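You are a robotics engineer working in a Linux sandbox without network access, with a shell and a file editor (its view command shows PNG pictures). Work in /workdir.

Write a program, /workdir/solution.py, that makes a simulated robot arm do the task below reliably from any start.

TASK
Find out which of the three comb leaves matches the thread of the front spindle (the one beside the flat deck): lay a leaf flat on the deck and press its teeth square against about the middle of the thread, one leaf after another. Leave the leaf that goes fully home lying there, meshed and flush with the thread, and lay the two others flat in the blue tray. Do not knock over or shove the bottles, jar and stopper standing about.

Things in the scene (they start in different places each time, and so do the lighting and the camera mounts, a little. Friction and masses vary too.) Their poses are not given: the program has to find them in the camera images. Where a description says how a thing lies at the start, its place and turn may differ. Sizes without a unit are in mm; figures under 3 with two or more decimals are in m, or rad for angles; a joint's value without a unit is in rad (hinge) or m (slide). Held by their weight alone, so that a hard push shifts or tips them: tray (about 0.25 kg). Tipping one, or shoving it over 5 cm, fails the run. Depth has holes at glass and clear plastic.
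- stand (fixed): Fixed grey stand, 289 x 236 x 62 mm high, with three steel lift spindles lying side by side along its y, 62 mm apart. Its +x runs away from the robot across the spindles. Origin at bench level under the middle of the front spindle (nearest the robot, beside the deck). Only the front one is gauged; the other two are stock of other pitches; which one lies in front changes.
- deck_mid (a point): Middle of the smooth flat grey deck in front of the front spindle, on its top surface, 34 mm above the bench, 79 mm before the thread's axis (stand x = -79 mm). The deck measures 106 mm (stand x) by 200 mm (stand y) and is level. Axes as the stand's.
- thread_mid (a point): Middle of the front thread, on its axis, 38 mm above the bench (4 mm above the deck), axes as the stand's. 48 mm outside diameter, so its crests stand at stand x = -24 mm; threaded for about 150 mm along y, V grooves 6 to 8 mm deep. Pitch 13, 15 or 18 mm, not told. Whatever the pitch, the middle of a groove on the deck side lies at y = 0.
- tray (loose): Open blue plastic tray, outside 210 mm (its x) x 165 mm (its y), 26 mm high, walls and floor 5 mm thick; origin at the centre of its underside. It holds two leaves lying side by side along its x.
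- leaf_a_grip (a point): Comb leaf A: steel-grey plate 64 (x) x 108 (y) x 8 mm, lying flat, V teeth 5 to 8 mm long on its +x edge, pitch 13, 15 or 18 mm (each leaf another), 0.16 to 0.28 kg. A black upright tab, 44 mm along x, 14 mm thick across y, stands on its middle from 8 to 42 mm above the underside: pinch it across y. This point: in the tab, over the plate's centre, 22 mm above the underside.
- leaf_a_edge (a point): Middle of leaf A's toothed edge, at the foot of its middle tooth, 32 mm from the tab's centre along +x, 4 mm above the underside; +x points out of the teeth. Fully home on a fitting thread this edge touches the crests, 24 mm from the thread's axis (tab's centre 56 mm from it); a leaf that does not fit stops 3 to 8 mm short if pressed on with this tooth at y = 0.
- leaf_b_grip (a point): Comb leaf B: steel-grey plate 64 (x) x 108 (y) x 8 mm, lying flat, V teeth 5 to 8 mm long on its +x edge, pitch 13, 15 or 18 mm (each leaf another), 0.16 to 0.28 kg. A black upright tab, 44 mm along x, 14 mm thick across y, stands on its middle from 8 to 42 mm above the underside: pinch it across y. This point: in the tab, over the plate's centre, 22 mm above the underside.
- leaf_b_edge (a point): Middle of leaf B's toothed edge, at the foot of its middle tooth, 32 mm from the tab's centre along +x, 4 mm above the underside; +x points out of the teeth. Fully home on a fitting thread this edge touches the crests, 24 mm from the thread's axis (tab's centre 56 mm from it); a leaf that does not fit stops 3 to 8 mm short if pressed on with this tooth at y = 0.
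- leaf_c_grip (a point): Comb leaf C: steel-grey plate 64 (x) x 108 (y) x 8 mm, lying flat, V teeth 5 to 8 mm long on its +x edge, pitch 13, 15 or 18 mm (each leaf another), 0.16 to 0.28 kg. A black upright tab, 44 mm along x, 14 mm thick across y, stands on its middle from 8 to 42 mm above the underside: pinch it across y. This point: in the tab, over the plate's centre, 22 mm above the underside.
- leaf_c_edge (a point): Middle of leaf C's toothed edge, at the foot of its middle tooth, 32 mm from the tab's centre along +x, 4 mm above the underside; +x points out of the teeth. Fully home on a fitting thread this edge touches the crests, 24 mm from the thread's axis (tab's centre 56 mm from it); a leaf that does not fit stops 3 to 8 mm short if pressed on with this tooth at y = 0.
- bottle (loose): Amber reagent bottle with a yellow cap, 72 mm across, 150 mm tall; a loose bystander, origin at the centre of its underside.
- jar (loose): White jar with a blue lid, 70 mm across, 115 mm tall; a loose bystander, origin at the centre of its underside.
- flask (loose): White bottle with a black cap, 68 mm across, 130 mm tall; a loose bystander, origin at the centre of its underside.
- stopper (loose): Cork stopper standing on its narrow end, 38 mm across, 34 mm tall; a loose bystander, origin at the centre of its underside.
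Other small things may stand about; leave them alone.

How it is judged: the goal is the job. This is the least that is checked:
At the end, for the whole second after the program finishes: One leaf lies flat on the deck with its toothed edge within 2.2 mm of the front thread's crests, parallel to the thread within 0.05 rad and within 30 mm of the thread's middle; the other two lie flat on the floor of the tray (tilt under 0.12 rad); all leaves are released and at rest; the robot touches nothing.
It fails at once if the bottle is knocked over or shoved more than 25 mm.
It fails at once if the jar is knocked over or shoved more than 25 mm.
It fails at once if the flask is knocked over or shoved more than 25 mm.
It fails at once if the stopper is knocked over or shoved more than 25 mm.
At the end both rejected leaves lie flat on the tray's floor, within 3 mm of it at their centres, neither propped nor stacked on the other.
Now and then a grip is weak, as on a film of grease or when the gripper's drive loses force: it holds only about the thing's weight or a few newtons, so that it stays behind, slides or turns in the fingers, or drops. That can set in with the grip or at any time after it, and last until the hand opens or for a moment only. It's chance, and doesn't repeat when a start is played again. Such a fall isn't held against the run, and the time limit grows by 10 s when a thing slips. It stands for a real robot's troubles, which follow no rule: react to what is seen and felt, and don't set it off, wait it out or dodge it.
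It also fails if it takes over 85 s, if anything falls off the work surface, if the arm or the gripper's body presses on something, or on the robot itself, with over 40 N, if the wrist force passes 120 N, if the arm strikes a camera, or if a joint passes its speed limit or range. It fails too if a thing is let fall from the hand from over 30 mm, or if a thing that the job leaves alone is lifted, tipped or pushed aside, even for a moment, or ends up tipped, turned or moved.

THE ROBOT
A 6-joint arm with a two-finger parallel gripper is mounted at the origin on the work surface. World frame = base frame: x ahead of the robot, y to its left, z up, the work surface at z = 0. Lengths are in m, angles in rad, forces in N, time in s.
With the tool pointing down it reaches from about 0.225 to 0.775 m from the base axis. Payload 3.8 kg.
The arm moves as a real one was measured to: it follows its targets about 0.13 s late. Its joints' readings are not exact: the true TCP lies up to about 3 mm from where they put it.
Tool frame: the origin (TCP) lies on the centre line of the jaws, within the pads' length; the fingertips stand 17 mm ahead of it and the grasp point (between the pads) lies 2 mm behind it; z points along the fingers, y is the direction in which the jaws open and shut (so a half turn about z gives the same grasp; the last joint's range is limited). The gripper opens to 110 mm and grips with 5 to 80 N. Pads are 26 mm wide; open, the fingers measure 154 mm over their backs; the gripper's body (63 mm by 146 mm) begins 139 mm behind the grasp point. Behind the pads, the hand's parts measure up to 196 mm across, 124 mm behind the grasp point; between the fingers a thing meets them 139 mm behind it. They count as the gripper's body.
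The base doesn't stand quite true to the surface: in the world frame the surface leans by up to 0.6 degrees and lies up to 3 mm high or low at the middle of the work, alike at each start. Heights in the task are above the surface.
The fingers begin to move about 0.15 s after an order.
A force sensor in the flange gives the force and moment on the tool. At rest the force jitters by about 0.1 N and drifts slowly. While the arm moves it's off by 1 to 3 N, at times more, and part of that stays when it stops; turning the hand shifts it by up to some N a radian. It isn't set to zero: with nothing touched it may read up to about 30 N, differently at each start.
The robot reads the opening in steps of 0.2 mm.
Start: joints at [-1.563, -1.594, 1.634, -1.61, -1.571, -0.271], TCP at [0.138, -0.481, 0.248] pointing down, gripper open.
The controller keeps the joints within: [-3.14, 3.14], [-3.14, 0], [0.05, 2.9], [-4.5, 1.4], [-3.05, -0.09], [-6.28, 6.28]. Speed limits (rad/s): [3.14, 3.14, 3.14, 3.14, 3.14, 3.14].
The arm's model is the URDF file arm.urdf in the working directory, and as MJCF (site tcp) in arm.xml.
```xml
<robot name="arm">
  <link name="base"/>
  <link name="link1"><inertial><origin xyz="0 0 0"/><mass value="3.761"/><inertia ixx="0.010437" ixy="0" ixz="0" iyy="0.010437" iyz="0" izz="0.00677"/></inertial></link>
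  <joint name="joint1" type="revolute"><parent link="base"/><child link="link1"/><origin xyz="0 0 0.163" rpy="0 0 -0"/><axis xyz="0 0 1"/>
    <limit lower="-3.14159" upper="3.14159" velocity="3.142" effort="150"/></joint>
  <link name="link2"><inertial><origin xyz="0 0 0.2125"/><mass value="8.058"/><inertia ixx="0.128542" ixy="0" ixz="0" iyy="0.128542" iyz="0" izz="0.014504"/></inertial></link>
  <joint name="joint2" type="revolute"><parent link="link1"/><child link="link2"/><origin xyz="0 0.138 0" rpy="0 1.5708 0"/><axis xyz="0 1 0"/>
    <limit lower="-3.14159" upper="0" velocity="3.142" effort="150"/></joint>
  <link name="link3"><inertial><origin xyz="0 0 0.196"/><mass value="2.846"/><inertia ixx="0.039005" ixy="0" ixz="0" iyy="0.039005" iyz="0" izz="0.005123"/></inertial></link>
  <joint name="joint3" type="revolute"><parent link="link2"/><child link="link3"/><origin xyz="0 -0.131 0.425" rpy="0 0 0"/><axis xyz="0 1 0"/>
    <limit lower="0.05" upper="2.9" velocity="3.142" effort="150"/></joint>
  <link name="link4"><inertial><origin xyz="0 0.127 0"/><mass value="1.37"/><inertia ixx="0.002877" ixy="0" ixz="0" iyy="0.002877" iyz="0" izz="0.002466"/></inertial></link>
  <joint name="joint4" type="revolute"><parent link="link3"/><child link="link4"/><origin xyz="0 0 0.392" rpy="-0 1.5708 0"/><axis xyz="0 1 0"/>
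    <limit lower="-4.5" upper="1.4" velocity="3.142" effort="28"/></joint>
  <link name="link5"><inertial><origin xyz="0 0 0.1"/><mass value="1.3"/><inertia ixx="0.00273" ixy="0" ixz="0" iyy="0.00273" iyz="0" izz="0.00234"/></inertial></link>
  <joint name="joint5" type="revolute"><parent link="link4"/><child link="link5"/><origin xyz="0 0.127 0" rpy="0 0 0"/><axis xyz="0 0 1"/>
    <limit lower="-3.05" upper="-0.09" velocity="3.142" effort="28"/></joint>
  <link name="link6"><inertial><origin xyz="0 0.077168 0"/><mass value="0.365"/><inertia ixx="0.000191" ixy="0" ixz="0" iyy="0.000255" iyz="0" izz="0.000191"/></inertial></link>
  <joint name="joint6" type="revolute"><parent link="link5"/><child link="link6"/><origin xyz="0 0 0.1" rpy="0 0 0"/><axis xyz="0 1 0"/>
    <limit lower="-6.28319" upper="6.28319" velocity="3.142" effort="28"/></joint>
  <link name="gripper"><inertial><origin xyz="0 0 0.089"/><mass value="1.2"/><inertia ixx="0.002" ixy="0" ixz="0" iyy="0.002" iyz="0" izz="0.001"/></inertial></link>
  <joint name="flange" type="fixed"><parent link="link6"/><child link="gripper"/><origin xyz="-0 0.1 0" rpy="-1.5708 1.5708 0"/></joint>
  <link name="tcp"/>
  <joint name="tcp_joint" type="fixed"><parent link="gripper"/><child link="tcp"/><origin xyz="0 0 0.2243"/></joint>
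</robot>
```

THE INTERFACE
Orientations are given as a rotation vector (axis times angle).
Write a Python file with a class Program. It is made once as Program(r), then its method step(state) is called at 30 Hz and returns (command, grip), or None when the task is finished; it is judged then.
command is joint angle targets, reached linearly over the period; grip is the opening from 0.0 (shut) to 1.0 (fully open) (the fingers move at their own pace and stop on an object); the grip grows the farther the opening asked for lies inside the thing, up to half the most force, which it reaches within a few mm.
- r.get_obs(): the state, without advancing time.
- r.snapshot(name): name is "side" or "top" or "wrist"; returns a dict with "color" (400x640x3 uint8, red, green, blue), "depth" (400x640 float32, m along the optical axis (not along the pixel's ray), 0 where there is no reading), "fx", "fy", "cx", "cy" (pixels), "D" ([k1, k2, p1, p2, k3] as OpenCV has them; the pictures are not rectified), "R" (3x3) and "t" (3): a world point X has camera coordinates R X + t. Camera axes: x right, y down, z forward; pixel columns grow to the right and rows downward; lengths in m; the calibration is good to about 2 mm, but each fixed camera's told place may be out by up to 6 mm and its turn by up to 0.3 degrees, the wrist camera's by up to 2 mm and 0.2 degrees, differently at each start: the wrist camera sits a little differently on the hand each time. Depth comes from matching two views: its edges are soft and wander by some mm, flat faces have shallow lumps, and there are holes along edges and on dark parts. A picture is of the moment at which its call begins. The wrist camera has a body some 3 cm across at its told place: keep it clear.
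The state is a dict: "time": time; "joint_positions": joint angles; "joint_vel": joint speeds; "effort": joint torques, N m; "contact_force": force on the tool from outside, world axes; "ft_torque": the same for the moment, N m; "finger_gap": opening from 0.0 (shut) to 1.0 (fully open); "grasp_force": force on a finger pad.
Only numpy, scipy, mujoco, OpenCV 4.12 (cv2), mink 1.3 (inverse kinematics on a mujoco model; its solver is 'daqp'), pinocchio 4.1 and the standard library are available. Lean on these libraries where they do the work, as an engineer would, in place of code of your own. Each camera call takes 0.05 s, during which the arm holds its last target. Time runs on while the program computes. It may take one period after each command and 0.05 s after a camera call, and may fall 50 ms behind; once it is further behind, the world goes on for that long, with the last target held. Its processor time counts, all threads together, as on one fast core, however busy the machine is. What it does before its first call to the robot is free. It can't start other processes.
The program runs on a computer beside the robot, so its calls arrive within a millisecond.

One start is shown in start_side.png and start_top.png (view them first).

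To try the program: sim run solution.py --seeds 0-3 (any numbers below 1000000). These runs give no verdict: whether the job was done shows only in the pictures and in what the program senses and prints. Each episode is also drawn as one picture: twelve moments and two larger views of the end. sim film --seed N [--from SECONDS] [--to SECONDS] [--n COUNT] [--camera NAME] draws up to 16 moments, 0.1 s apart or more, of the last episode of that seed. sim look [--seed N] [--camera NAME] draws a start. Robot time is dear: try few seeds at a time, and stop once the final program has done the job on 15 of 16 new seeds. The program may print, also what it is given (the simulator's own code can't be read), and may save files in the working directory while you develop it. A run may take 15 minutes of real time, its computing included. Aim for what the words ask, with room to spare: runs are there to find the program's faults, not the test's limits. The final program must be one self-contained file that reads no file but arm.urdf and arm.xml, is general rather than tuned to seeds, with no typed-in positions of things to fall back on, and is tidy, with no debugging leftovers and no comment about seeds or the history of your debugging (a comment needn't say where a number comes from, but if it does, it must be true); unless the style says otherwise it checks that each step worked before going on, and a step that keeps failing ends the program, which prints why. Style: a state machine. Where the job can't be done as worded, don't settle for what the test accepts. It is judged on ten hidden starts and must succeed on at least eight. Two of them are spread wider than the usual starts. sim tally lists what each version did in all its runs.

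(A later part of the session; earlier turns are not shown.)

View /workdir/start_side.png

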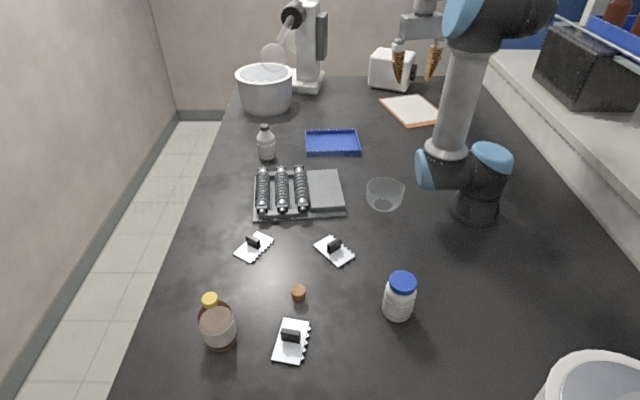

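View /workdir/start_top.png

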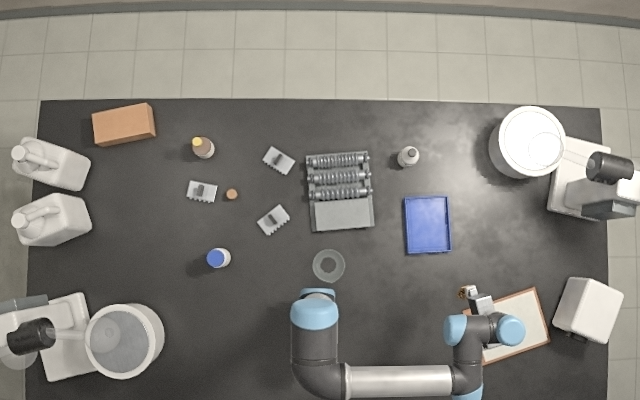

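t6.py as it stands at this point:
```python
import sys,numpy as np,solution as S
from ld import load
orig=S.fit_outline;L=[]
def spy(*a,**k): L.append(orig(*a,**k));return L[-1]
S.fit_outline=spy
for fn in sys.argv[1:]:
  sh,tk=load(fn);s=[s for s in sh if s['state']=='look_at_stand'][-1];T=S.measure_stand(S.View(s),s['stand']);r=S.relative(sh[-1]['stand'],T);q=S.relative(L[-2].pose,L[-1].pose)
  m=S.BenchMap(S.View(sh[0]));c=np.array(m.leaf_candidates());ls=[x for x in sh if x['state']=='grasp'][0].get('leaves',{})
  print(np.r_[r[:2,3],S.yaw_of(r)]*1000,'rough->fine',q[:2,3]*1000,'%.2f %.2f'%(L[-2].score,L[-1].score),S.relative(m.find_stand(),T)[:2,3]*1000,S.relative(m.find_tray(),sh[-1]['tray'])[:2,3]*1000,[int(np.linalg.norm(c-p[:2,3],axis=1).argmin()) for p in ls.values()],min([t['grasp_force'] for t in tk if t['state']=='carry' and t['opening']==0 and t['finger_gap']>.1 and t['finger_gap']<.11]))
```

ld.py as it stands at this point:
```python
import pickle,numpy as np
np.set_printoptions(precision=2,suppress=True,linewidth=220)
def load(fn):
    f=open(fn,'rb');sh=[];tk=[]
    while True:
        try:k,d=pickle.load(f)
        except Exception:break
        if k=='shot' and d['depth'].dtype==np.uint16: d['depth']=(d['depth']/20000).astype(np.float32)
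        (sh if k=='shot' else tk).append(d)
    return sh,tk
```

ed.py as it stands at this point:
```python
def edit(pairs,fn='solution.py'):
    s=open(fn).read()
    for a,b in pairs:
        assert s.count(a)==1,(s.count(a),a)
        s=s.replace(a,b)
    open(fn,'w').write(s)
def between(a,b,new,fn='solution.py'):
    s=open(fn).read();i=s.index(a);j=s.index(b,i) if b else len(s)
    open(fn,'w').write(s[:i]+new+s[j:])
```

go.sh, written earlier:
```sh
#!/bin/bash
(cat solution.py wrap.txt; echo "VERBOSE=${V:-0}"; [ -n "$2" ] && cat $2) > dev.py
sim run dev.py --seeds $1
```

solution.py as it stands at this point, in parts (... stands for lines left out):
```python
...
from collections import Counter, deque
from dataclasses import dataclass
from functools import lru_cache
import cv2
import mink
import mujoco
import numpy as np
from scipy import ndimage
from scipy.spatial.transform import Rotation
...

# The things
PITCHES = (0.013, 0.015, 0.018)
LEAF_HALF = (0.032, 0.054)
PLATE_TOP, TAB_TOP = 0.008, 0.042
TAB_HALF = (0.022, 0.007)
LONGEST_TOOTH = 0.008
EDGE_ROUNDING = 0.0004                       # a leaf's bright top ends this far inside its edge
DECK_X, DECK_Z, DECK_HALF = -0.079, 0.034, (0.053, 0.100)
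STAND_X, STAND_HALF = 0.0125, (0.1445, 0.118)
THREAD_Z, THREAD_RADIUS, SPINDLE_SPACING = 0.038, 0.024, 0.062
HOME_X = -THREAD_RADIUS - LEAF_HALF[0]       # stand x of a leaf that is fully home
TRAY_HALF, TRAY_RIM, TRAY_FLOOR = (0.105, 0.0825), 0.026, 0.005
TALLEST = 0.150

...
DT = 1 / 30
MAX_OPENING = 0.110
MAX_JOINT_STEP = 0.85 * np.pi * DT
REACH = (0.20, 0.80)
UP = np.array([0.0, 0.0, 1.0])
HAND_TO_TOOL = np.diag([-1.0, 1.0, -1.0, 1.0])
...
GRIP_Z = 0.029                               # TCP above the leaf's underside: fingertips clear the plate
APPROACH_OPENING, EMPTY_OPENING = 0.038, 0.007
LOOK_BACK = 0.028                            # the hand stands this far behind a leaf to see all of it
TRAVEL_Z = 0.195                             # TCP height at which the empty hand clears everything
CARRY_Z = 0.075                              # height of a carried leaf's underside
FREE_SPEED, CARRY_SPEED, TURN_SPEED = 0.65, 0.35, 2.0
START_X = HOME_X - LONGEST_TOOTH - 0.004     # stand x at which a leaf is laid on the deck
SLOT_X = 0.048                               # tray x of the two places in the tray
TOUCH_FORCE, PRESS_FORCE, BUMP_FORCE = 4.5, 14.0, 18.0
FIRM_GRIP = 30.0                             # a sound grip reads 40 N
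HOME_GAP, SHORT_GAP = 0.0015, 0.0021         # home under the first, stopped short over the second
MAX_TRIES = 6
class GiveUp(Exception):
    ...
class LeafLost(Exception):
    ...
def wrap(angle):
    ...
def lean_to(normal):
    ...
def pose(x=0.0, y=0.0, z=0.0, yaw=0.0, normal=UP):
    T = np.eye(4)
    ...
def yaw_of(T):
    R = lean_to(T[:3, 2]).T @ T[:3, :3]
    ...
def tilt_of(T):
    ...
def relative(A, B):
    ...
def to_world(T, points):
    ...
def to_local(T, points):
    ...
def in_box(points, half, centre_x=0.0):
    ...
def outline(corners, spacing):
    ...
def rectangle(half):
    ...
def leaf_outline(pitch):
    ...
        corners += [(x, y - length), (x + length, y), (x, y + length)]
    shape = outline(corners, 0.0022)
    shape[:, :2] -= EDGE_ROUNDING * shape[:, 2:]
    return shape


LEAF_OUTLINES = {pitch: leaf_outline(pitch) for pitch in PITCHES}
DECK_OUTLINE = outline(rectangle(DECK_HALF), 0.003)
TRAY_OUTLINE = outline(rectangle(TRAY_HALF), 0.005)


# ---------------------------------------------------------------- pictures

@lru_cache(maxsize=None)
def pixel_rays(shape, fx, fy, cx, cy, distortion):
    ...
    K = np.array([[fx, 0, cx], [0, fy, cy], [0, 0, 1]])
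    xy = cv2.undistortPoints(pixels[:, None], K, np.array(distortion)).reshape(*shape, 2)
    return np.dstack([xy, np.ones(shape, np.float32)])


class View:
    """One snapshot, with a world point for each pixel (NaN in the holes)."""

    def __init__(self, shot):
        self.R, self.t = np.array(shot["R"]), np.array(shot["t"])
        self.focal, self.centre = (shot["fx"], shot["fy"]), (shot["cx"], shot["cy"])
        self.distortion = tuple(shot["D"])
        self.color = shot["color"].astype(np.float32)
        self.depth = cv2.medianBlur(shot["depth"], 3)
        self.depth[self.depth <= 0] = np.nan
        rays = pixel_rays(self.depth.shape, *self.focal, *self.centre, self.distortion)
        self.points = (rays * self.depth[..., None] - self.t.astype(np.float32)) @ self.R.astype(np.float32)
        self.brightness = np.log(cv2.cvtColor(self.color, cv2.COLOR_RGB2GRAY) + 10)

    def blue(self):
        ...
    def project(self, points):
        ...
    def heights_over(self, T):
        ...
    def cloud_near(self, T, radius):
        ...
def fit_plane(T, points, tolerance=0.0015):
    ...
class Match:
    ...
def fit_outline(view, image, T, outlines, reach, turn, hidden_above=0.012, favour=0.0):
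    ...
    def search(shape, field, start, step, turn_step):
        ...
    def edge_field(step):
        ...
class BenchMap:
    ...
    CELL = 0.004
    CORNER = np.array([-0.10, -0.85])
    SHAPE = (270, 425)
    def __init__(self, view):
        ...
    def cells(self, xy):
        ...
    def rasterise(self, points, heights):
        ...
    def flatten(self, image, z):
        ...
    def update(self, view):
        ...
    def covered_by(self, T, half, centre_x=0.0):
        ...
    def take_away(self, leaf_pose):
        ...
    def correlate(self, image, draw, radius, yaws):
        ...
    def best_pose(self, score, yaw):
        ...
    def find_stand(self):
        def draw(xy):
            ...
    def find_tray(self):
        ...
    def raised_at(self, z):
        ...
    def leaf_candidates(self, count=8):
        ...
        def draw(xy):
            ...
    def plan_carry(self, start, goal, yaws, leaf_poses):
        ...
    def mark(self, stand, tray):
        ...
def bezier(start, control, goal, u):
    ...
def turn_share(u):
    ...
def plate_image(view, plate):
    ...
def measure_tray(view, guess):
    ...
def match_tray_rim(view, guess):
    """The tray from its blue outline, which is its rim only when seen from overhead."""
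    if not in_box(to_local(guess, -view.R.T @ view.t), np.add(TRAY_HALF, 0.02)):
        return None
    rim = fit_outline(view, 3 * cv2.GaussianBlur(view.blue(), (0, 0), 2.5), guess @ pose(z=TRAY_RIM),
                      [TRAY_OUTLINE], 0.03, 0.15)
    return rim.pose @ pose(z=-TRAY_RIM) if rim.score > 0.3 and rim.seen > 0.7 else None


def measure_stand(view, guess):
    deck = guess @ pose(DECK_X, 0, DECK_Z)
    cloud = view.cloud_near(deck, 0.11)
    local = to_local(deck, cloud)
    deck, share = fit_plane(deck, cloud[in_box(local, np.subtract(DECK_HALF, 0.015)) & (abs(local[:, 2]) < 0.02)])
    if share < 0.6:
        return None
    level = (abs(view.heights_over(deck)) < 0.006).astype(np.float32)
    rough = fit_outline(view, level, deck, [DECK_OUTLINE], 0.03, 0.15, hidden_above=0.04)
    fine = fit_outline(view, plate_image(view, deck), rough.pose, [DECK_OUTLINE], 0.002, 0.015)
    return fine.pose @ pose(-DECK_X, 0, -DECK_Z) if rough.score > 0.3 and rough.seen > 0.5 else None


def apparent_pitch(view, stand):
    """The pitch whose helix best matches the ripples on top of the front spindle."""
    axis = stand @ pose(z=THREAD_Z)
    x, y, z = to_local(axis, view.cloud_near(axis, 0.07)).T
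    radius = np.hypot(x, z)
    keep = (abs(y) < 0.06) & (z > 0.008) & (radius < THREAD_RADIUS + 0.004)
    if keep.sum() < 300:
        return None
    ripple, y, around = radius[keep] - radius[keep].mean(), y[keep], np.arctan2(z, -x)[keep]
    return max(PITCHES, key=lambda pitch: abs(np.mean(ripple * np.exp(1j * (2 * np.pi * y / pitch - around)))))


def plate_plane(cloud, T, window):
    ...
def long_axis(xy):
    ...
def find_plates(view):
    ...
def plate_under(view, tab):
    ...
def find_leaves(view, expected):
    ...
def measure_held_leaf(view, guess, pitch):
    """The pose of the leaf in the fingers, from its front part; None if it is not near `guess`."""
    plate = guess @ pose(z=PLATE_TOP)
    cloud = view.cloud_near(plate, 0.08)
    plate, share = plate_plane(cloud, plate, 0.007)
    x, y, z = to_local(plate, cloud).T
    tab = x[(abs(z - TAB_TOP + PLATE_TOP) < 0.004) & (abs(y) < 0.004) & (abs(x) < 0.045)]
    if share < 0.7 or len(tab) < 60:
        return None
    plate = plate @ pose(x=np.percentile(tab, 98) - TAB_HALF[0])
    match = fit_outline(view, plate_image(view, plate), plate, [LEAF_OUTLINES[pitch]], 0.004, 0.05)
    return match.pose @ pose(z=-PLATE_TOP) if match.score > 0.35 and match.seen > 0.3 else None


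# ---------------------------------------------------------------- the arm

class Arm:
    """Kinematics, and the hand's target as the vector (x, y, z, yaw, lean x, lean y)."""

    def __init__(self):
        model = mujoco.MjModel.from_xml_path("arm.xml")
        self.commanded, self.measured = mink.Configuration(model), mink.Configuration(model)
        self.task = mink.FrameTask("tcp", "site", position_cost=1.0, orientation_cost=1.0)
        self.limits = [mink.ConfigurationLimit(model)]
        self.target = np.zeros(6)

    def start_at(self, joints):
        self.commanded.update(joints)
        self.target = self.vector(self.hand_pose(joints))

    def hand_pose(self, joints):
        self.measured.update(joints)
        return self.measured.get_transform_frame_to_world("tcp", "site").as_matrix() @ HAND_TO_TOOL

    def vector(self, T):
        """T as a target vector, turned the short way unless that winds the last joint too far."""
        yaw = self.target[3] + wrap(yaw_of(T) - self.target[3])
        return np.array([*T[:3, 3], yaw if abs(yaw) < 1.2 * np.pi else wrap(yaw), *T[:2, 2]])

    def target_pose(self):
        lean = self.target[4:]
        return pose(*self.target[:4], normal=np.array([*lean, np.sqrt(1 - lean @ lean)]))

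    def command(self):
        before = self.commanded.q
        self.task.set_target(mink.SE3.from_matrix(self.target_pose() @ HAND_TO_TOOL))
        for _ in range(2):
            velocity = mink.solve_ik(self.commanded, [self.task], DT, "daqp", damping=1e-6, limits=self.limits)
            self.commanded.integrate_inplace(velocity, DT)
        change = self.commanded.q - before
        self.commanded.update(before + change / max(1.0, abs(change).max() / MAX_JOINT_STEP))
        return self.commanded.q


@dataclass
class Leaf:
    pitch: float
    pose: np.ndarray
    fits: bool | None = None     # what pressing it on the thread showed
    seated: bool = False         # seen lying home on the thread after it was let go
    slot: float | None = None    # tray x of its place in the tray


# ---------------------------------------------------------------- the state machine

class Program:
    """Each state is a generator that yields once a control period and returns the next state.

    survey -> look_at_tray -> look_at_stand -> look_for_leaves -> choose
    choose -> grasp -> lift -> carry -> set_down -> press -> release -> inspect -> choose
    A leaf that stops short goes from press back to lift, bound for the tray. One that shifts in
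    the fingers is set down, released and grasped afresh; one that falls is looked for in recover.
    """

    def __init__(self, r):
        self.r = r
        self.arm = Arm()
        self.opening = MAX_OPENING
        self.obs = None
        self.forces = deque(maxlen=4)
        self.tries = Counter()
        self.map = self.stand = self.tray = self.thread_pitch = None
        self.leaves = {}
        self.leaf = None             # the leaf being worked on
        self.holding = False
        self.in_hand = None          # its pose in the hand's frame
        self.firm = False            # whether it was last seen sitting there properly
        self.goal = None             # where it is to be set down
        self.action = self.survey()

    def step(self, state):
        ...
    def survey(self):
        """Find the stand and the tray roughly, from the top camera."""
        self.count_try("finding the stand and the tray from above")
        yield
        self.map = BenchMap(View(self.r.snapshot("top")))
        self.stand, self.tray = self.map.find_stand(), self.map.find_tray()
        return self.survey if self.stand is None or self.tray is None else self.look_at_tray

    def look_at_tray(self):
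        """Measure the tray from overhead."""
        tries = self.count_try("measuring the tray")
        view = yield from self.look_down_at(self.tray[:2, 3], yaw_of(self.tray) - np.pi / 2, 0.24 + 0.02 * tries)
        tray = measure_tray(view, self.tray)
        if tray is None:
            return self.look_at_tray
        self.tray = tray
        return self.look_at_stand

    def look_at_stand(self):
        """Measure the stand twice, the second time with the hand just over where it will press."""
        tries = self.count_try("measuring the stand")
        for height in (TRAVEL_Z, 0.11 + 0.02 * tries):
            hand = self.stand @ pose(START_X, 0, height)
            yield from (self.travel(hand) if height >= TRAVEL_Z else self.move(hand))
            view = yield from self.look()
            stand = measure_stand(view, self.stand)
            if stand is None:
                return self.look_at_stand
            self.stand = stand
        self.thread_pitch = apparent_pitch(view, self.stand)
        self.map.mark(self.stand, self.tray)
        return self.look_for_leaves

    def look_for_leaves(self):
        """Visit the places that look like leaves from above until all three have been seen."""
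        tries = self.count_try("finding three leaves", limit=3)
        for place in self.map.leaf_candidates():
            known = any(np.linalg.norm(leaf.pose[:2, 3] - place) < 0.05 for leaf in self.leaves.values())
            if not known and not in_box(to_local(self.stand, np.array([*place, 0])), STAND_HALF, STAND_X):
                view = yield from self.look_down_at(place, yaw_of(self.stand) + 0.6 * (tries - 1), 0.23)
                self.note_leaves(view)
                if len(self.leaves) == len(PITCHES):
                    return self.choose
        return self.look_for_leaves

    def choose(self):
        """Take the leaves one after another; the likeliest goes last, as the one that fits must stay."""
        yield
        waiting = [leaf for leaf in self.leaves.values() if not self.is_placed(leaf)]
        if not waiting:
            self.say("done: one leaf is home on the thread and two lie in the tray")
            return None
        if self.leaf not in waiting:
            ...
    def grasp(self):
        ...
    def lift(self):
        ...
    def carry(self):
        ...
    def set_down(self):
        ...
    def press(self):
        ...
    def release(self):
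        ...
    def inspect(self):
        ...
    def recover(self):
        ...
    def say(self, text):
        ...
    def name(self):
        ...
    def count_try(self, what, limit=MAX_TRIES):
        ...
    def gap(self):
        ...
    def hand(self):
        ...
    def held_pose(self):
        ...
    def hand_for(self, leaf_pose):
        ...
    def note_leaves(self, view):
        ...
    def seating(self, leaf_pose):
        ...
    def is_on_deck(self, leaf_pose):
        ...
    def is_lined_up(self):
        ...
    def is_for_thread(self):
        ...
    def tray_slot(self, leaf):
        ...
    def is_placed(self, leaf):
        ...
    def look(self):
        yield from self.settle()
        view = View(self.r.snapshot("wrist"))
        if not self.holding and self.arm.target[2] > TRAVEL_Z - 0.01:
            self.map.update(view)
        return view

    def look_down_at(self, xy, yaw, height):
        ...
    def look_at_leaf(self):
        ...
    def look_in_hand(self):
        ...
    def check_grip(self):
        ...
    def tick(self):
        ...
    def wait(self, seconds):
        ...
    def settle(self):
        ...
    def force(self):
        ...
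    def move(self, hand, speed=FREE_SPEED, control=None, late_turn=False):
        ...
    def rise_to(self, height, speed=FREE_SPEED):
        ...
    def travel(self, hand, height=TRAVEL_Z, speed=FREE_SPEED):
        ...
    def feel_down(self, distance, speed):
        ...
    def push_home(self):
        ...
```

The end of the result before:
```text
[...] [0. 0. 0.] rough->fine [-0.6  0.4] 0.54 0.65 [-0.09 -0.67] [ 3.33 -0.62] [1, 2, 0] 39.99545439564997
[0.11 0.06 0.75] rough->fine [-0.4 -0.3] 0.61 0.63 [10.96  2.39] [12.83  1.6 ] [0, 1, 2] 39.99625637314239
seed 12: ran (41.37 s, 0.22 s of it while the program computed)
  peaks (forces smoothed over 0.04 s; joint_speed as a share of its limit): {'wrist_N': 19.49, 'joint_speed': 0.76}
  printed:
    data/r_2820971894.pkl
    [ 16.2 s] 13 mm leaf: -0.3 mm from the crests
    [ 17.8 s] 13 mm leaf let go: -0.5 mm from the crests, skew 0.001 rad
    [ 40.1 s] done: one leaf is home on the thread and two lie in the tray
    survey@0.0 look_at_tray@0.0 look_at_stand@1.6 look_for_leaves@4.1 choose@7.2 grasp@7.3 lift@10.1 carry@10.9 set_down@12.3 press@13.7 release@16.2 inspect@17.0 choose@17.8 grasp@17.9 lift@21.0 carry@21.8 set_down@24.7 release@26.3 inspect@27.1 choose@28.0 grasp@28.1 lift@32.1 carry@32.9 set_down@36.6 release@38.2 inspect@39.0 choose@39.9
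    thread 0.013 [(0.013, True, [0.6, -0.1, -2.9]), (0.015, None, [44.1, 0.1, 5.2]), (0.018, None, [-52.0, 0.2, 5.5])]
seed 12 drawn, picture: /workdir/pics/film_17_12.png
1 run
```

```bash
cd /workdir; sed -i 's/rough.pose, \[DECK_OUTLINE\], 0.002, 0.015)/rough.pose, [DECK_OUTLINE], 0.004, 0.025)/' solution.py; python3 t6.py data/r_*.pkl | cut -c1-70; sim run solution.py --seeds 100-107
```

```text
[ 0.11 -0.22 -2.72] rough->fine [-0.6 -0. ] 0.59 0.64 [-8.43 -5.01] [-
[-0.   -0.14  0.75] rough->fine [-0.6  1.6] 0.51 0.65 [3.64 5.82] [ 4.
[ 0.1  0.  -0. ] rough->fine [-0.6 -0.4] 0.61 0.66 [-2.92  9.6 ] [4.02
[ 0.  -0.6 -0. ] rough->fine [-1.  -0.2] 0.60 0.58 [9.25 6.1 ] [13.69 
[ 0.1  -0.06 -0.72] rough->fine [-0.4  1.6] 0.55 0.61 [-0.42  0.63] [-
[-0.91  0.83  6.75] rough->fine [-0.6  2.8] 0.51 0.63 [-0.77  7.63] [-
[ 0.01 -0.02 -1.53] rough->fine [-0.6  0. ] 0.60 0.63 [-7.54  1.3 ] [-
[0. 0. 0.] rough->fine [-0.6  0.4] 0.54 0.65 [-0.09 -0.67] [ 3.33 -0.6
[ 0.11  0.07 -0.5 ] rough->fine [-0.4 -0.2] 0.61 0.63 [10.96  2.4 ] [1
[ 0.1   0.01 -1.  ] rough->fine [-0.6  0.4] 0.57 0.69 [-0.69 -1.83] [ 
seed 100: ran (54.85 s, 0.2 s of it while the program computed)
  peaks (forces smoothed over 0.04 s; joint_speed as a share of its limit): {'wrist_N': 18.31, 'joint_speed': 0.75}
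  printed:
    [ 16.5 s] 18 mm leaf: 6.1 mm from the crests
    [ 33.5 s] 13 mm leaf: 3.6 mm from the crests
    [ 51.9 s] 15 mm leaf: 0.6 mm from the crests
    [ 53.5 s] 15 mm leaf let go: 0.5 mm from the crests, skew 0.001 rad
    [ 53.5 s] done: one leaf is home on the thread and two lie in the tray
seed 101: ran (57.74 s, 0.12 s of it while the program computed)
  peaks (forces smoothed over 0.04 s; joint_speed as a share of its limit): {'wrist_N': 16.61, 'joint_speed': 0.85}
  printed:
    [ 19.3 s] 13 mm leaf: 4.0 mm from the crests
    [ 36.7 s] 15 mm leaf: 4.8 mm from the crests
    [ 54.7 s] 18 mm leaf: 0.7 mm from the crests
    [ 56.4 s] 18 mm leaf let go: 0.6 mm from the crests, skew 0.005 rad
    [ 56.4 s] done: one leaf is home on the thread and two lie in the tray
seed 102: ran (53.15 s, 0.57 s of it while the program computed)
  peaks (forces smoothed over 0.04 s; joint_speed as a share of its limit): {'wrist_N': 17.87, 'joint_speed': 0.85}
  printed:
    [ 16.1 s] 15 mm leaf: 5.3 mm from the crests
    [ 34.0 s] 13 mm leaf: 3.7 mm from the crests
    [ 50.1 s] 18 mm leaf: 0.1 mm from the crests
    [ 51.8 s] 18 mm leaf let go: -0.1 mm from the crests, skew 0.003 rad
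    [ 51.9 s] done: one leaf is home on the thread and two lie in the tray
seed 103: ran (69.0 s, 0.43 s of it while the program computed)
  peaks (forces smoothed over 0.04 s; joint_speed as a share of its limit): {'wrist_N': 17.43, 'joint_speed': 0.72}
  printed:
    [ 18.5 s] 18 mm leaf: 6.4 mm from the crests
    [ 28.8 s] the 15 mm leaf slipped out of the fingers
    [ 41.0 s] the 15 mm leaf has shifted in the fingers
    [ 49.2 s] 15 mm leaf: 5.5 mm from the crests
    [ 65.9 s] 13 mm leaf: 1.1 mm from the crests
    [ 67.5 s] 13 mm leaf let go: 0.6 mm from the crests, skew 0.011 rad
    [ 67.7 s] done: one leaf is home on the thread and two lie in the tray
seed 104: ran (56.2 s, 0.32 s of it while the program computed)
  peaks (forces smoothed over 0.04 s; joint_speed as a share of its limit): {'wrist_N': 20.34, 'joint_speed': 0.64}
  printed:
    [ 19.5 s] 13 mm leaf: 3.8 mm from the crests
    [ 37.0 s] 15 mm leaf: 4.8 mm from the crests
    [ 53.1 s] 18 mm leaf: 0.2 mm from the crests
    [ 54.8 s] 18 mm leaf let go: -0.4 mm from the crests, skew 0.001 rad
    [ 54.9 s] done: one leaf is home on the thread and two lie in the tray
seed 105: ran (68.59 s, 0.34 s of it while the program computed)
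  peaks (forces smoothed over 0.04 s; joint_speed as a share of its limit): {'wrist_N': 18.64, 'joint_speed': 0.85}
  printed:
    [ 17.5 s] 13 mm leaf: 3.1 mm from the crests
    [ 36.1 s] the 18 mm leaf has shifted in the fingers
    [ 43.7 s] 18 mm leaf: 5.6 mm from the crests
    [ 54.6 s] the 15 mm leaf slipped out of the fingers
    [ 65.6 s] 15 mm leaf: -0.1 mm from the crests
    [ 67.2 s] 15 mm leaf let go: 0.1 mm from the crests, skew 0.003 rad
    [ 67.3 s] done: one leaf is home on the thread and two lie in the tray
seed 106: ran (52.2 s, 0.28 s of it while the program computed)
  peaks (forces smoothed over 0.04 s; joint_speed as a share of its limit): {'wrist_N': 19.25, 'joint_speed': 0.74}
  printed:
    [ 17.4 s] 15 mm leaf: 5.1 mm from the crests
    [ 33.0 s] 13 mm leaf: 4.2 mm from the crests
    [ 49.2 s] 18 mm leaf: 0.5 mm from the crests
    [ 50.8 s] 18 mm leaf let go: 0.1 mm from the crests, skew 0.003 rad
    [ 50.9 s] done: one leaf is home on the thread and two lie in the tray
seed 107: ran (52.52 s, 0.15 s of it while the program computed)
  peaks (forces smoothed over 0.04 s; joint_speed as a share of its limit): {'wrist_N': 17.11, 'joint_speed': 0.85}
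  printed:
    [ 15.6 s] 15 mm leaf: 6.5 mm from the crests
    [ 31.3 s] 18 mm leaf: 8.0 mm from the crests
    [ 49.5 s] 13 mm leaf: 1.9 mm from the crests
    [ 51.1 s] 13 mm leaf let go: 1.5 mm from the crests, skew -0.002 rad
    [ 51.2 s] done: one leaf is home on the thread and two lie in the tray
seed 100 drawn, picture: /workdir/pics/film_25_100.png
seed 101 drawn, picture: /workdir/pics/film_25_101.png
seed 102 drawn, picture: /workdir/pics/film_25_102.png
seed 103 drawn, picture: /workdir/pics/film_25_103.png
seed 104 drawn, picture: /workdir/pics/film_25_104.png
seed 105 drawn, picture: /workdir/pics/film_25_105.png
seed 106 drawn, picture: /workdir/pics/film_25_106.png
seed 107 drawn, picture: /workdir/pics/film_25_107.png
8 run
```

```bash
cd /workdir; cat > i4.txt <<'E'
_B2 = Program
class Program(_B2):
    def lift(s):
        if s.leaf.fits is False: s.f.flush(); raise GiveUp('probe')
        return (yield from super().lift())
E
./go.sh 107 i4.txt | tee /tmp/a; ./go.sh 103 i4.txt | tee /tmp/b; cat > t7.py <<'E'
import sys,cv2,numpy as np,solution as S
from ld import load
rows=[]
for fn in sys.argv[1:]:
  sh,tk=load(fn);row=[]
  for s in [[s for s in sh if s['state']=='look_at_stand'][-1],[s for s in sh if s['state']=='press'][0]]:
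    v=S.View(s);T=sh[-1]['stand']@S.pose(S.DECK_X,0,.034);res=.00026
    a,b=np.meshgrid(np.arange(.11,-.065,-res),np.arange(.12,-.12,-res),indexing='ij')
    im=cv2.remap(s['color'][...,::-1],v.project(S.to_world(T,np.dstack([a,b,0*a]))),None,cv2.INTER_CUBIC)
    for x,y,_,_ in S.DECK_OUTLINE[::2]: cv2.circle(im,(int(round((.12-y)/res)),int(round((.11-x)/res))),1,(0,0,255),-1)
    row.append(im)
  rows.append(np.hstack(row))
cv2.imwrite('pics/m.png',np.vstack(rows))
E
python3 t7.py $(grep -ho 'data/r_.*pkl' /tmp/a /tmp/b); python3 t6.py $(grep -ho 'data/r_.*pkl' /tmp/a /tmp/b)
```

View /workdir/pics/m.png

```text
seed 107: ran (16.95 s, 0.2 s of it while the program computed)
  peaks (forces smoothed over 0.04 s; joint_speed as a share of its limit): {'wrist_N': 17.5, 'joint_speed': 0.63}
  printed:
    data/r_3262444427.pkl
    [ 15.6 s] 15 mm leaf: 6.4 mm from the crests
    [ 15.6 s] giving up: probe
    thread 0.013 [(0.015, False, [201.9, 153.5, 32.3]), (0.013, None, [-4.4, 654.5, -0.2]), (0.018, None, [-65.7, 530.6, -0.6])]
seed 107 drawn, picture: /workdir/pics/film_26_107.png
1 run
seed 103: ran (20.03 s, 0.3 s of it while the program computed)
  peaks (forces smoothed over 0.04 s; joint_speed as a share of its limit): {'wrist_N': 17.47, 'joint_speed': 0.73}
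  printed:
    data/r_3297494334.pkl
    [ 18.7 s] 18 mm leaf: 5.9 mm from the crests
    [ 18.7 s] giving up: probe
    thread 0.013 [(0.018, False, [-5.7, 272.5, 33.2]), (0.013, None, [15.4, 718.7, -2.0]), (0.015, None, [-68.2, 560.8, -1.7])]
seed 103 drawn, picture: /workdir/pics/film_27_103.png
1 run
[-0. -0. -0.] rough->fine [-0.  0.] 0.46 0.52 [ 1.13 15.22] [-0.18  8.62] [2, 0, 1] 39.996684667153204
[0.2  0.1  1.25] rough->fine [-0.8  0. ] 0.56 0.51 [ -4.22 -10.94] [  0.01 -12.83] [1, 0, 2] 39.99458353157024
```

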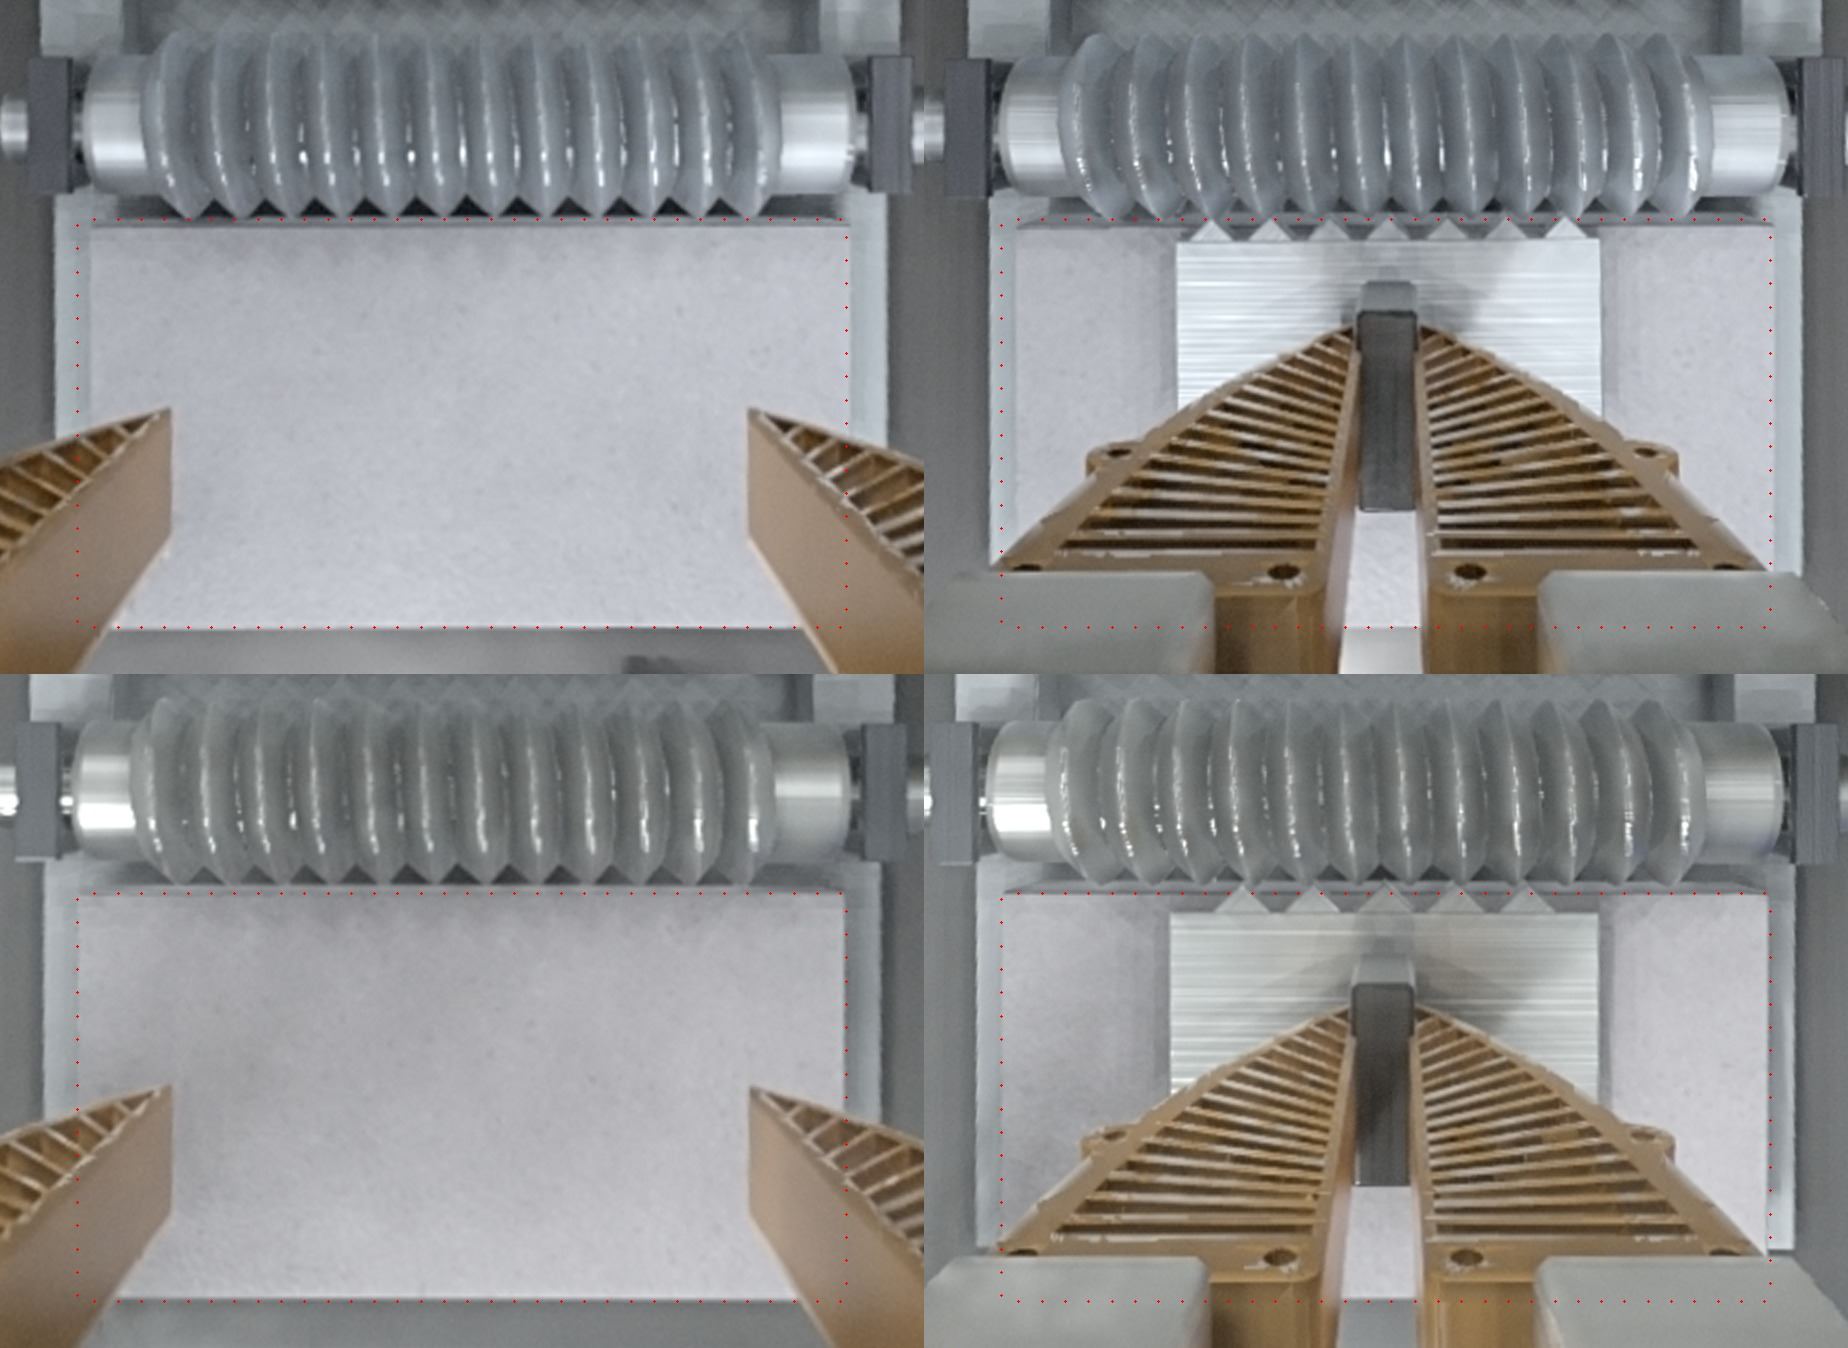

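```bash
cd /workdir; cat > t8.py <<'E'
import sys,numpy as np,solution as S
from ld import load
def deck_z(v,st):
    d=st@S.pose(S.DECK_X,0,S.DECK_Z);c=v.cloud_near(d,.12);l=S.to_local(d,c)
    k=S.in_box(l,(.045,.092))&(abs(l[:,1])>.065)&(l[:,0]>0)&(abs(l[:,2])<.005)
    return np.median(l[k,2])*1000,np.median((c[k]@v.R.T+v.t)[:,2])*1000
def best_scale(v,T,shape,img,reach,turn):
    ss=np.arange(.975,1.0251,.0025);sc=[]
    for s in ss:
        o=shape.copy();o[:,:2]*=s;sc.append(S.fit_outline(v,img,T,[o],reach,turn).score)
    return (ss[np.argmax(sc)]-1)*100
for fn in sys.argv[1:]:
  sh,tk=load(fn);st=sh[-1]['stand'];out=[];ds=[]
  for s in sh:
    if s['state']=='look_at_stand':
        v=S.View(s);out.append(deck_z(v,st));T=S.measure_stand(v,st)@S.pose(S.DECK_X,0,S.DECK_Z);ds.append(best_scale(v,T,S.DECK_OUTLINE,S.plate_image(v,T),.004,.02))
  s=[s for s in sh if s['state']=='press'][0];out.append(deck_z(S.View(s),st));o=np.array(out)
  v=S.View(s);T=S.measure_held_leaf(v,s['hand']@s['in_hand'],s['pitch'])@S.pose(z=.008);hs=best_scale(v,T,S.LEAF_OUTLINES[s['pitch']],S.plate_image(v,T),.002,.02)
  s=[s for s in sh if s['state']=='grasp'][0];v=S.View(s);T=S.find_leaves(v,{})[s['pitch']]@S.pose(z=.008);ls=best_scale(v,T,S.LEAF_OUTLINES[s['pitch']],S.plate_image(v,T),.002,.02)
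  ih=[s for s in sh if s['state']=='carry'][0]['in_hand'][2,3]*1000
  print(fn[-8:-4],'z',o[:,0],'d',o[:,1].round(),'slope%%',-np.diff(o[:,0])/np.diff(o[:,1])*100,'deck',np.array(ds),'leaf %.2f held %.2f inhand %.1f'%(ls,hs,ih))
E
python3 t8.py data/r_*.pkl
```

```text
5875 z [0.09 0.1  0.06] d [372. 305. 240.] slope%% [ 0.02 -0.06] deck [-0.5  -0.75] leaf 1.50 held 0.50 inhand -29.2
2429 z [ 0.2   0.03 -0.15] d [370. 305. 241.] slope%% [-0.26 -0.27] deck [-1. -1.] leaf 0.75 held -0.00 inhand -29.8
0252 z [-0.28  0.08  0.52] d [372. 304. 240.] slope%% [0.53 0.67] deck [-0.25 -0.  ] leaf 2.00 held 0.50 inhand -28.0
5103 z [0.24 0.08 0.08] d [370. 305. 240.] slope%% [-0.23 -0.01] deck [-1.   -0.75] leaf 1.00 held -0.75 inhand -29.2
5963 z [ 0.37  0.14 -0.17] d [369. 305. 241.] slope%% [-0.36 -0.5 ] deck [-0.75 -1.  ] leaf 1.25 held -0.50 inhand -29.6
9634 z [ 0.25  0.13 -0.07] d [369. 305. 242.] slope%% [-0.19 -0.33] deck [-0.5  -1.25] leaf 1.00 held -0.75 inhand -29.4
4511 z [-0.16  0.1   0.2 ] d [373. 304. 242.] slope%% [0.38 0.16] deck [-0.25 -0.5 ] leaf 1.50 held 0.75 inhand -28.4
2071 z [-0.04  0.11  0.21] d [372. 304. 241.] slope%% [0.21 0.16] deck [-0.5  -0.75] leaf 1.25 held 0.25 inhand -29.0
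5479 z [0.25 0.1  0.03] d [369. 305. 241.] slope%% [-0.24 -0.11] deck [-0.5 -1. ] leaf 1.50 held -0.25 inhand -29.2
1894 z [-0.03  0.11  0.29] d [370. 304. 241.] slope%% [0.22 0.28] deck [-0. -0.] leaf 1.75 held 0.50 inhand -28.6
4427 z [ 0.62  0.15 -0.31] d [369. 305. 241.] slope%% [-0.73 -0.71] deck [-1.5  -1.75] leaf 1.25 held -0.75 inhand -30.0
4334 z [0.09 0.11 0.16] d [372. 304. 240.] slope%% [0.03 0.08] deck [-0.75 -1.  ] leaf 1.25 held -0.00 inhand -29.1
```

```bash
cd /workdir; cat > e8.py <<'E'
from ed import *
edit([
("EDGE_ROUNDING = 0.0004                       # a leaf's bright top ends this far inside its edge\n","EDGE_ROUNDING = 0.0004                       # the bright top of a leaf or the deck ends this far inside its edge\n"),
("DECK_OUTLINE = outline(rectangle(DECK_HALF), 0.003)","DECK_OUTLINE = outline(rectangle(np.subtract(DECK_HALF, EDGE_ROUNDING)), 0.003)"),
("    def __init__(self, shot):\n","    def __init__(self, shot, depth_scale=1.0):\n"),
("""        self.distortion = tuple(shot["D"])
""","""        self.distortion = tuple(shot["D"])
        self.origin = -self.R.T @ self.t
"""),
('cv2.medianBlur(shot["depth"], 3)','cv2.medianBlur(shot["depth"], 3) * np.float32(depth_scale)'),
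("to_local(guess, -view.R.T @ view.t)","to_local(guess, view.origin)"),
('View(self.r.snapshot("wrist"))','View(self.r.snapshot("wrist"), self.depth_scale)'),
("        self.tries = Counter()\n","        self.tries = Counter()\n        self.depth_scale = 1.0       # correction to the wrist camera's depth\n"),
("else self.look_at_tray\n","else self.look_at_stand\n"),
("survey -> look_at_tray -> look_at_stand ->","survey -> look_at_stand -> look_at_tray ->"),
("def apparent_pitch(",'''def depth_error(views, stands):
    """The factor on depth that puts the deck at one height in two views taken from different heights."""
    decks = [to_world(stand, np.array([DECK_X, 0, DECK_Z])) for stand in stands]
    ranges = [view.origin[2] - deck[2] for view, deck in zip(views, decks)]
    return np.clip((views[0].origin[2] - views[1].origin[2]) / (ranges[0] - ranges[1]), 0.98, 1.02)


def apparent_pitch('''),
])
between("    def look_at_tray(self):","    def look_for_leaves(",'''    def look_at_stand(self):
        """Calibrate the depth on the deck, then measure the stand from just over where the hand will press."""
        tries = self.count_try("measuring the stand")
        views, stands = [], []
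        yield from self.travel(self.stand @ pose(START_X, 0, 0.25))
        for low in (False, True, True):
            if len(views) == 2:
                self.depth_scale *= depth_error(views, stands)
            elif low:
                yield from self.move(self.stand @ pose(START_X, 0, 0.12 + 0.01 * tries))
            views.append((yield from self.look()))
            stands.append(measure_stand(views[-1], self.stand))
            if stands[-1] is None:
                return self.look_at_stand
            self.stand = stands[-1]
        self.thread_pitch = apparent_pitch(views[-1], self.stand)
        return self.look_at_tray

    def look_at_tray(self):
        """Measure the tray from overhead."""
        tries = self.count_try("measuring the tray")
        view = yield from self.look_down_at(self.tray[:2, 3], yaw_of(self.tray) - np.pi / 2, 0.24 + 0.02 * tries)
        tray = measure_tray(view, self.tray)
        if tray is None:
            return self.look_at_tray
        self.tray = tray
        self.map.mark(self.stand, self.tray)
        return self.look_for_leaves

''')
E
python3 e8.py; cat > t9.py <<'E'
import sys,numpy as np,solution as S
from ld import load
from scipy.optimize import least_squares
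def thread(v,st,p):
    ax=st@S.pose(z=.038);Q=S.to_local(ax,v.cloud_near(ax,.07))*1000;Q=Q[(abs(Q[:,1])<3.5*p)&(np.hypot(Q[:,0],Q[:,2])<28)&(Q[:,2]>10)][::2]
    def res(a):
        q=Q-a[:3];th=np.arctan2(q[:,2],-q[:,0]);return np.hypot(q[:,0],q[:,2])-(24-p/4+.3-a[3]*np.cos(2*np.pi*q[:,1]/p-th))
    return least_squares(res,[0,0,0,2],loss='soft_l1').x[:3]
for fn in sys.argv[1:]:
  sh,tk=load(fn);st=sh[-1]['stand'];ss=[s for s in sh if s['state']=='look_at_stand'][:2];vs=[S.View(s) for s in ss]
  k=S.depth_error(vs,[S.measure_stand(v,st) for v in vs]);vs=[S.View(s,k) for s in ss];T=S.measure_stand(vs[1],st);T0=S.measure_stand(vs[0],st);p=S.apparent_pitch(vs[1],T)
  def f(A,B): r=S.relative(A,B);return np.r_[r[:2,3],S.yaw_of(r)]*1000
  o=[]
  for s in sh:
    if s['state']=='press':
        L=S.measure_held_leaf(S.View(s,k),s['hand']@s['in_hand'],s['pitch']);r=S.relative(T,L);x,y,_=S.to_world(r,np.array([.032,0,.004]));o.append('%d:%.1f/%.1f'%(s['pitch']*1000,-24-x*1000,y*1000))
    if s['state']=='inspect' and s['pitch']==p and 'leaves' in s:
        L=S.find_leaves(S.View(s,k),s['leaves'])[p];o.append('final %s'%(f(T@S.pose(-.056),L)))
  print(fn[-8:-4],'%.2f'%((k-1)*100),p,'old',f(st,T),'hi',f(T,T0),'thread',thread(vs[1],T,p*1000),*o)
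E
python3 t9.py data/r_*.pkl
```

```text
5875 0.07 0.018 old [ 0.06 -0.22 -1.72] hi [0.27 0.3  0.31] thread [ 0.09 -1.61  0.06] 15:4.9/0.2 13:3.8/0.3 18:0.2/1.0
2429 0.33 0.015 old [-0.32 -0.18  1.09] hi [ 0.05 -0.11 -4.69] thread [-0.03 -1.49 -0.  ] 13:3.9/0.0 18:6.3/0.1 15:0.8/0.3 final [-0.36  0.67 -0.29]
0252 -0.53 0.018 old [0.39 0.06 0.16] hi [-0.03  0.18 -0.47] thread [ 0.04 -1.79 -0.09] 13:3.6/0.1 15:5.0/-0.0 18:0.4/0.7 final [-0.58  1.29 -3.91]
5103 0.06 0.013 old [ 0.21 -0.5  -0.62] hi [0.09 0.23 3.13] thread [-0.13 -0.84  0.17] 18:6.7/0.2 15:5.2/1.1 13:0.8/0.5 final [-0.59  0.91  0.47]
5963 0.38 0.018 old [-0.37  0.02  0.  ] hi [ 0.4  -0.02  3.75] thread [ 0.27 -1.87 -0.06] 13:3.5/0.2 15:5.0/0.0 18:0.2/0.8 final [-0.07  0.75  3.25]
9634 0.28 0.018 old [-0.88 -0.08  8.44] hi [-0.06  0.11 -0.94] thread [-0.08 -1.68  0.05] 13:3.9/-0.2 13:3.5/-0.3 15:4.3/1.4 18:-0.2/0.9 final [-0.09  1.23 -0.13]
4511 -0.37 0.013 old [ 0.33 -0.26 -2.03] hi [ 0.4  -0.02 -2.66] thread [-0.17 -1.01 -0.09] 15:5.3/-1.1 15:5.0/-0.9 18:6.2/0.3 13:0.5/0.3 final [ 0.08  0.43 -1.35]
2071 -0.18 0.018 old [ 0.14 -0.14  0.47] hi [ 0.38  0.03 -3.28] thread [-0.28 -1.79  0.23] 15:5.0/1.1 13:4.0/0.2 18:0.8/0.5 final [-0.33  1.35  0.67]
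5479 0.14 0.015 old [ 0.19  0.02 -0.94] hi [ 0.22 -0.32 -5.16] thread [-0.16 -1.52 -0.22] 13:3.8/-0.0 18:6.0/0.0 15:0.7/0.2 final [-0.48  0.33 -2.44]
1894 -0.24 0.013 old [0.36 0.25 2.81] hi [ 0.27  0.33 -0.  ] thread [-0.08 -1.41  0.06] 13:0.1/-0.3 final [ 0.24  0.35 -2.05]
4427 0.65 0.013 old [-1.72 -1.82  2.34] hi [0.22 0.21 1.41] thread [ 0.42 -1.39  0.12] 15:4.7/1.3
4334 -0.07 0.013 old [ 0.2  -0.11 -0.  ] hi [ 0.27  0.07 -1.72] thread [ 0.2  -1.14  0.02] 18:6.0/0.5
```

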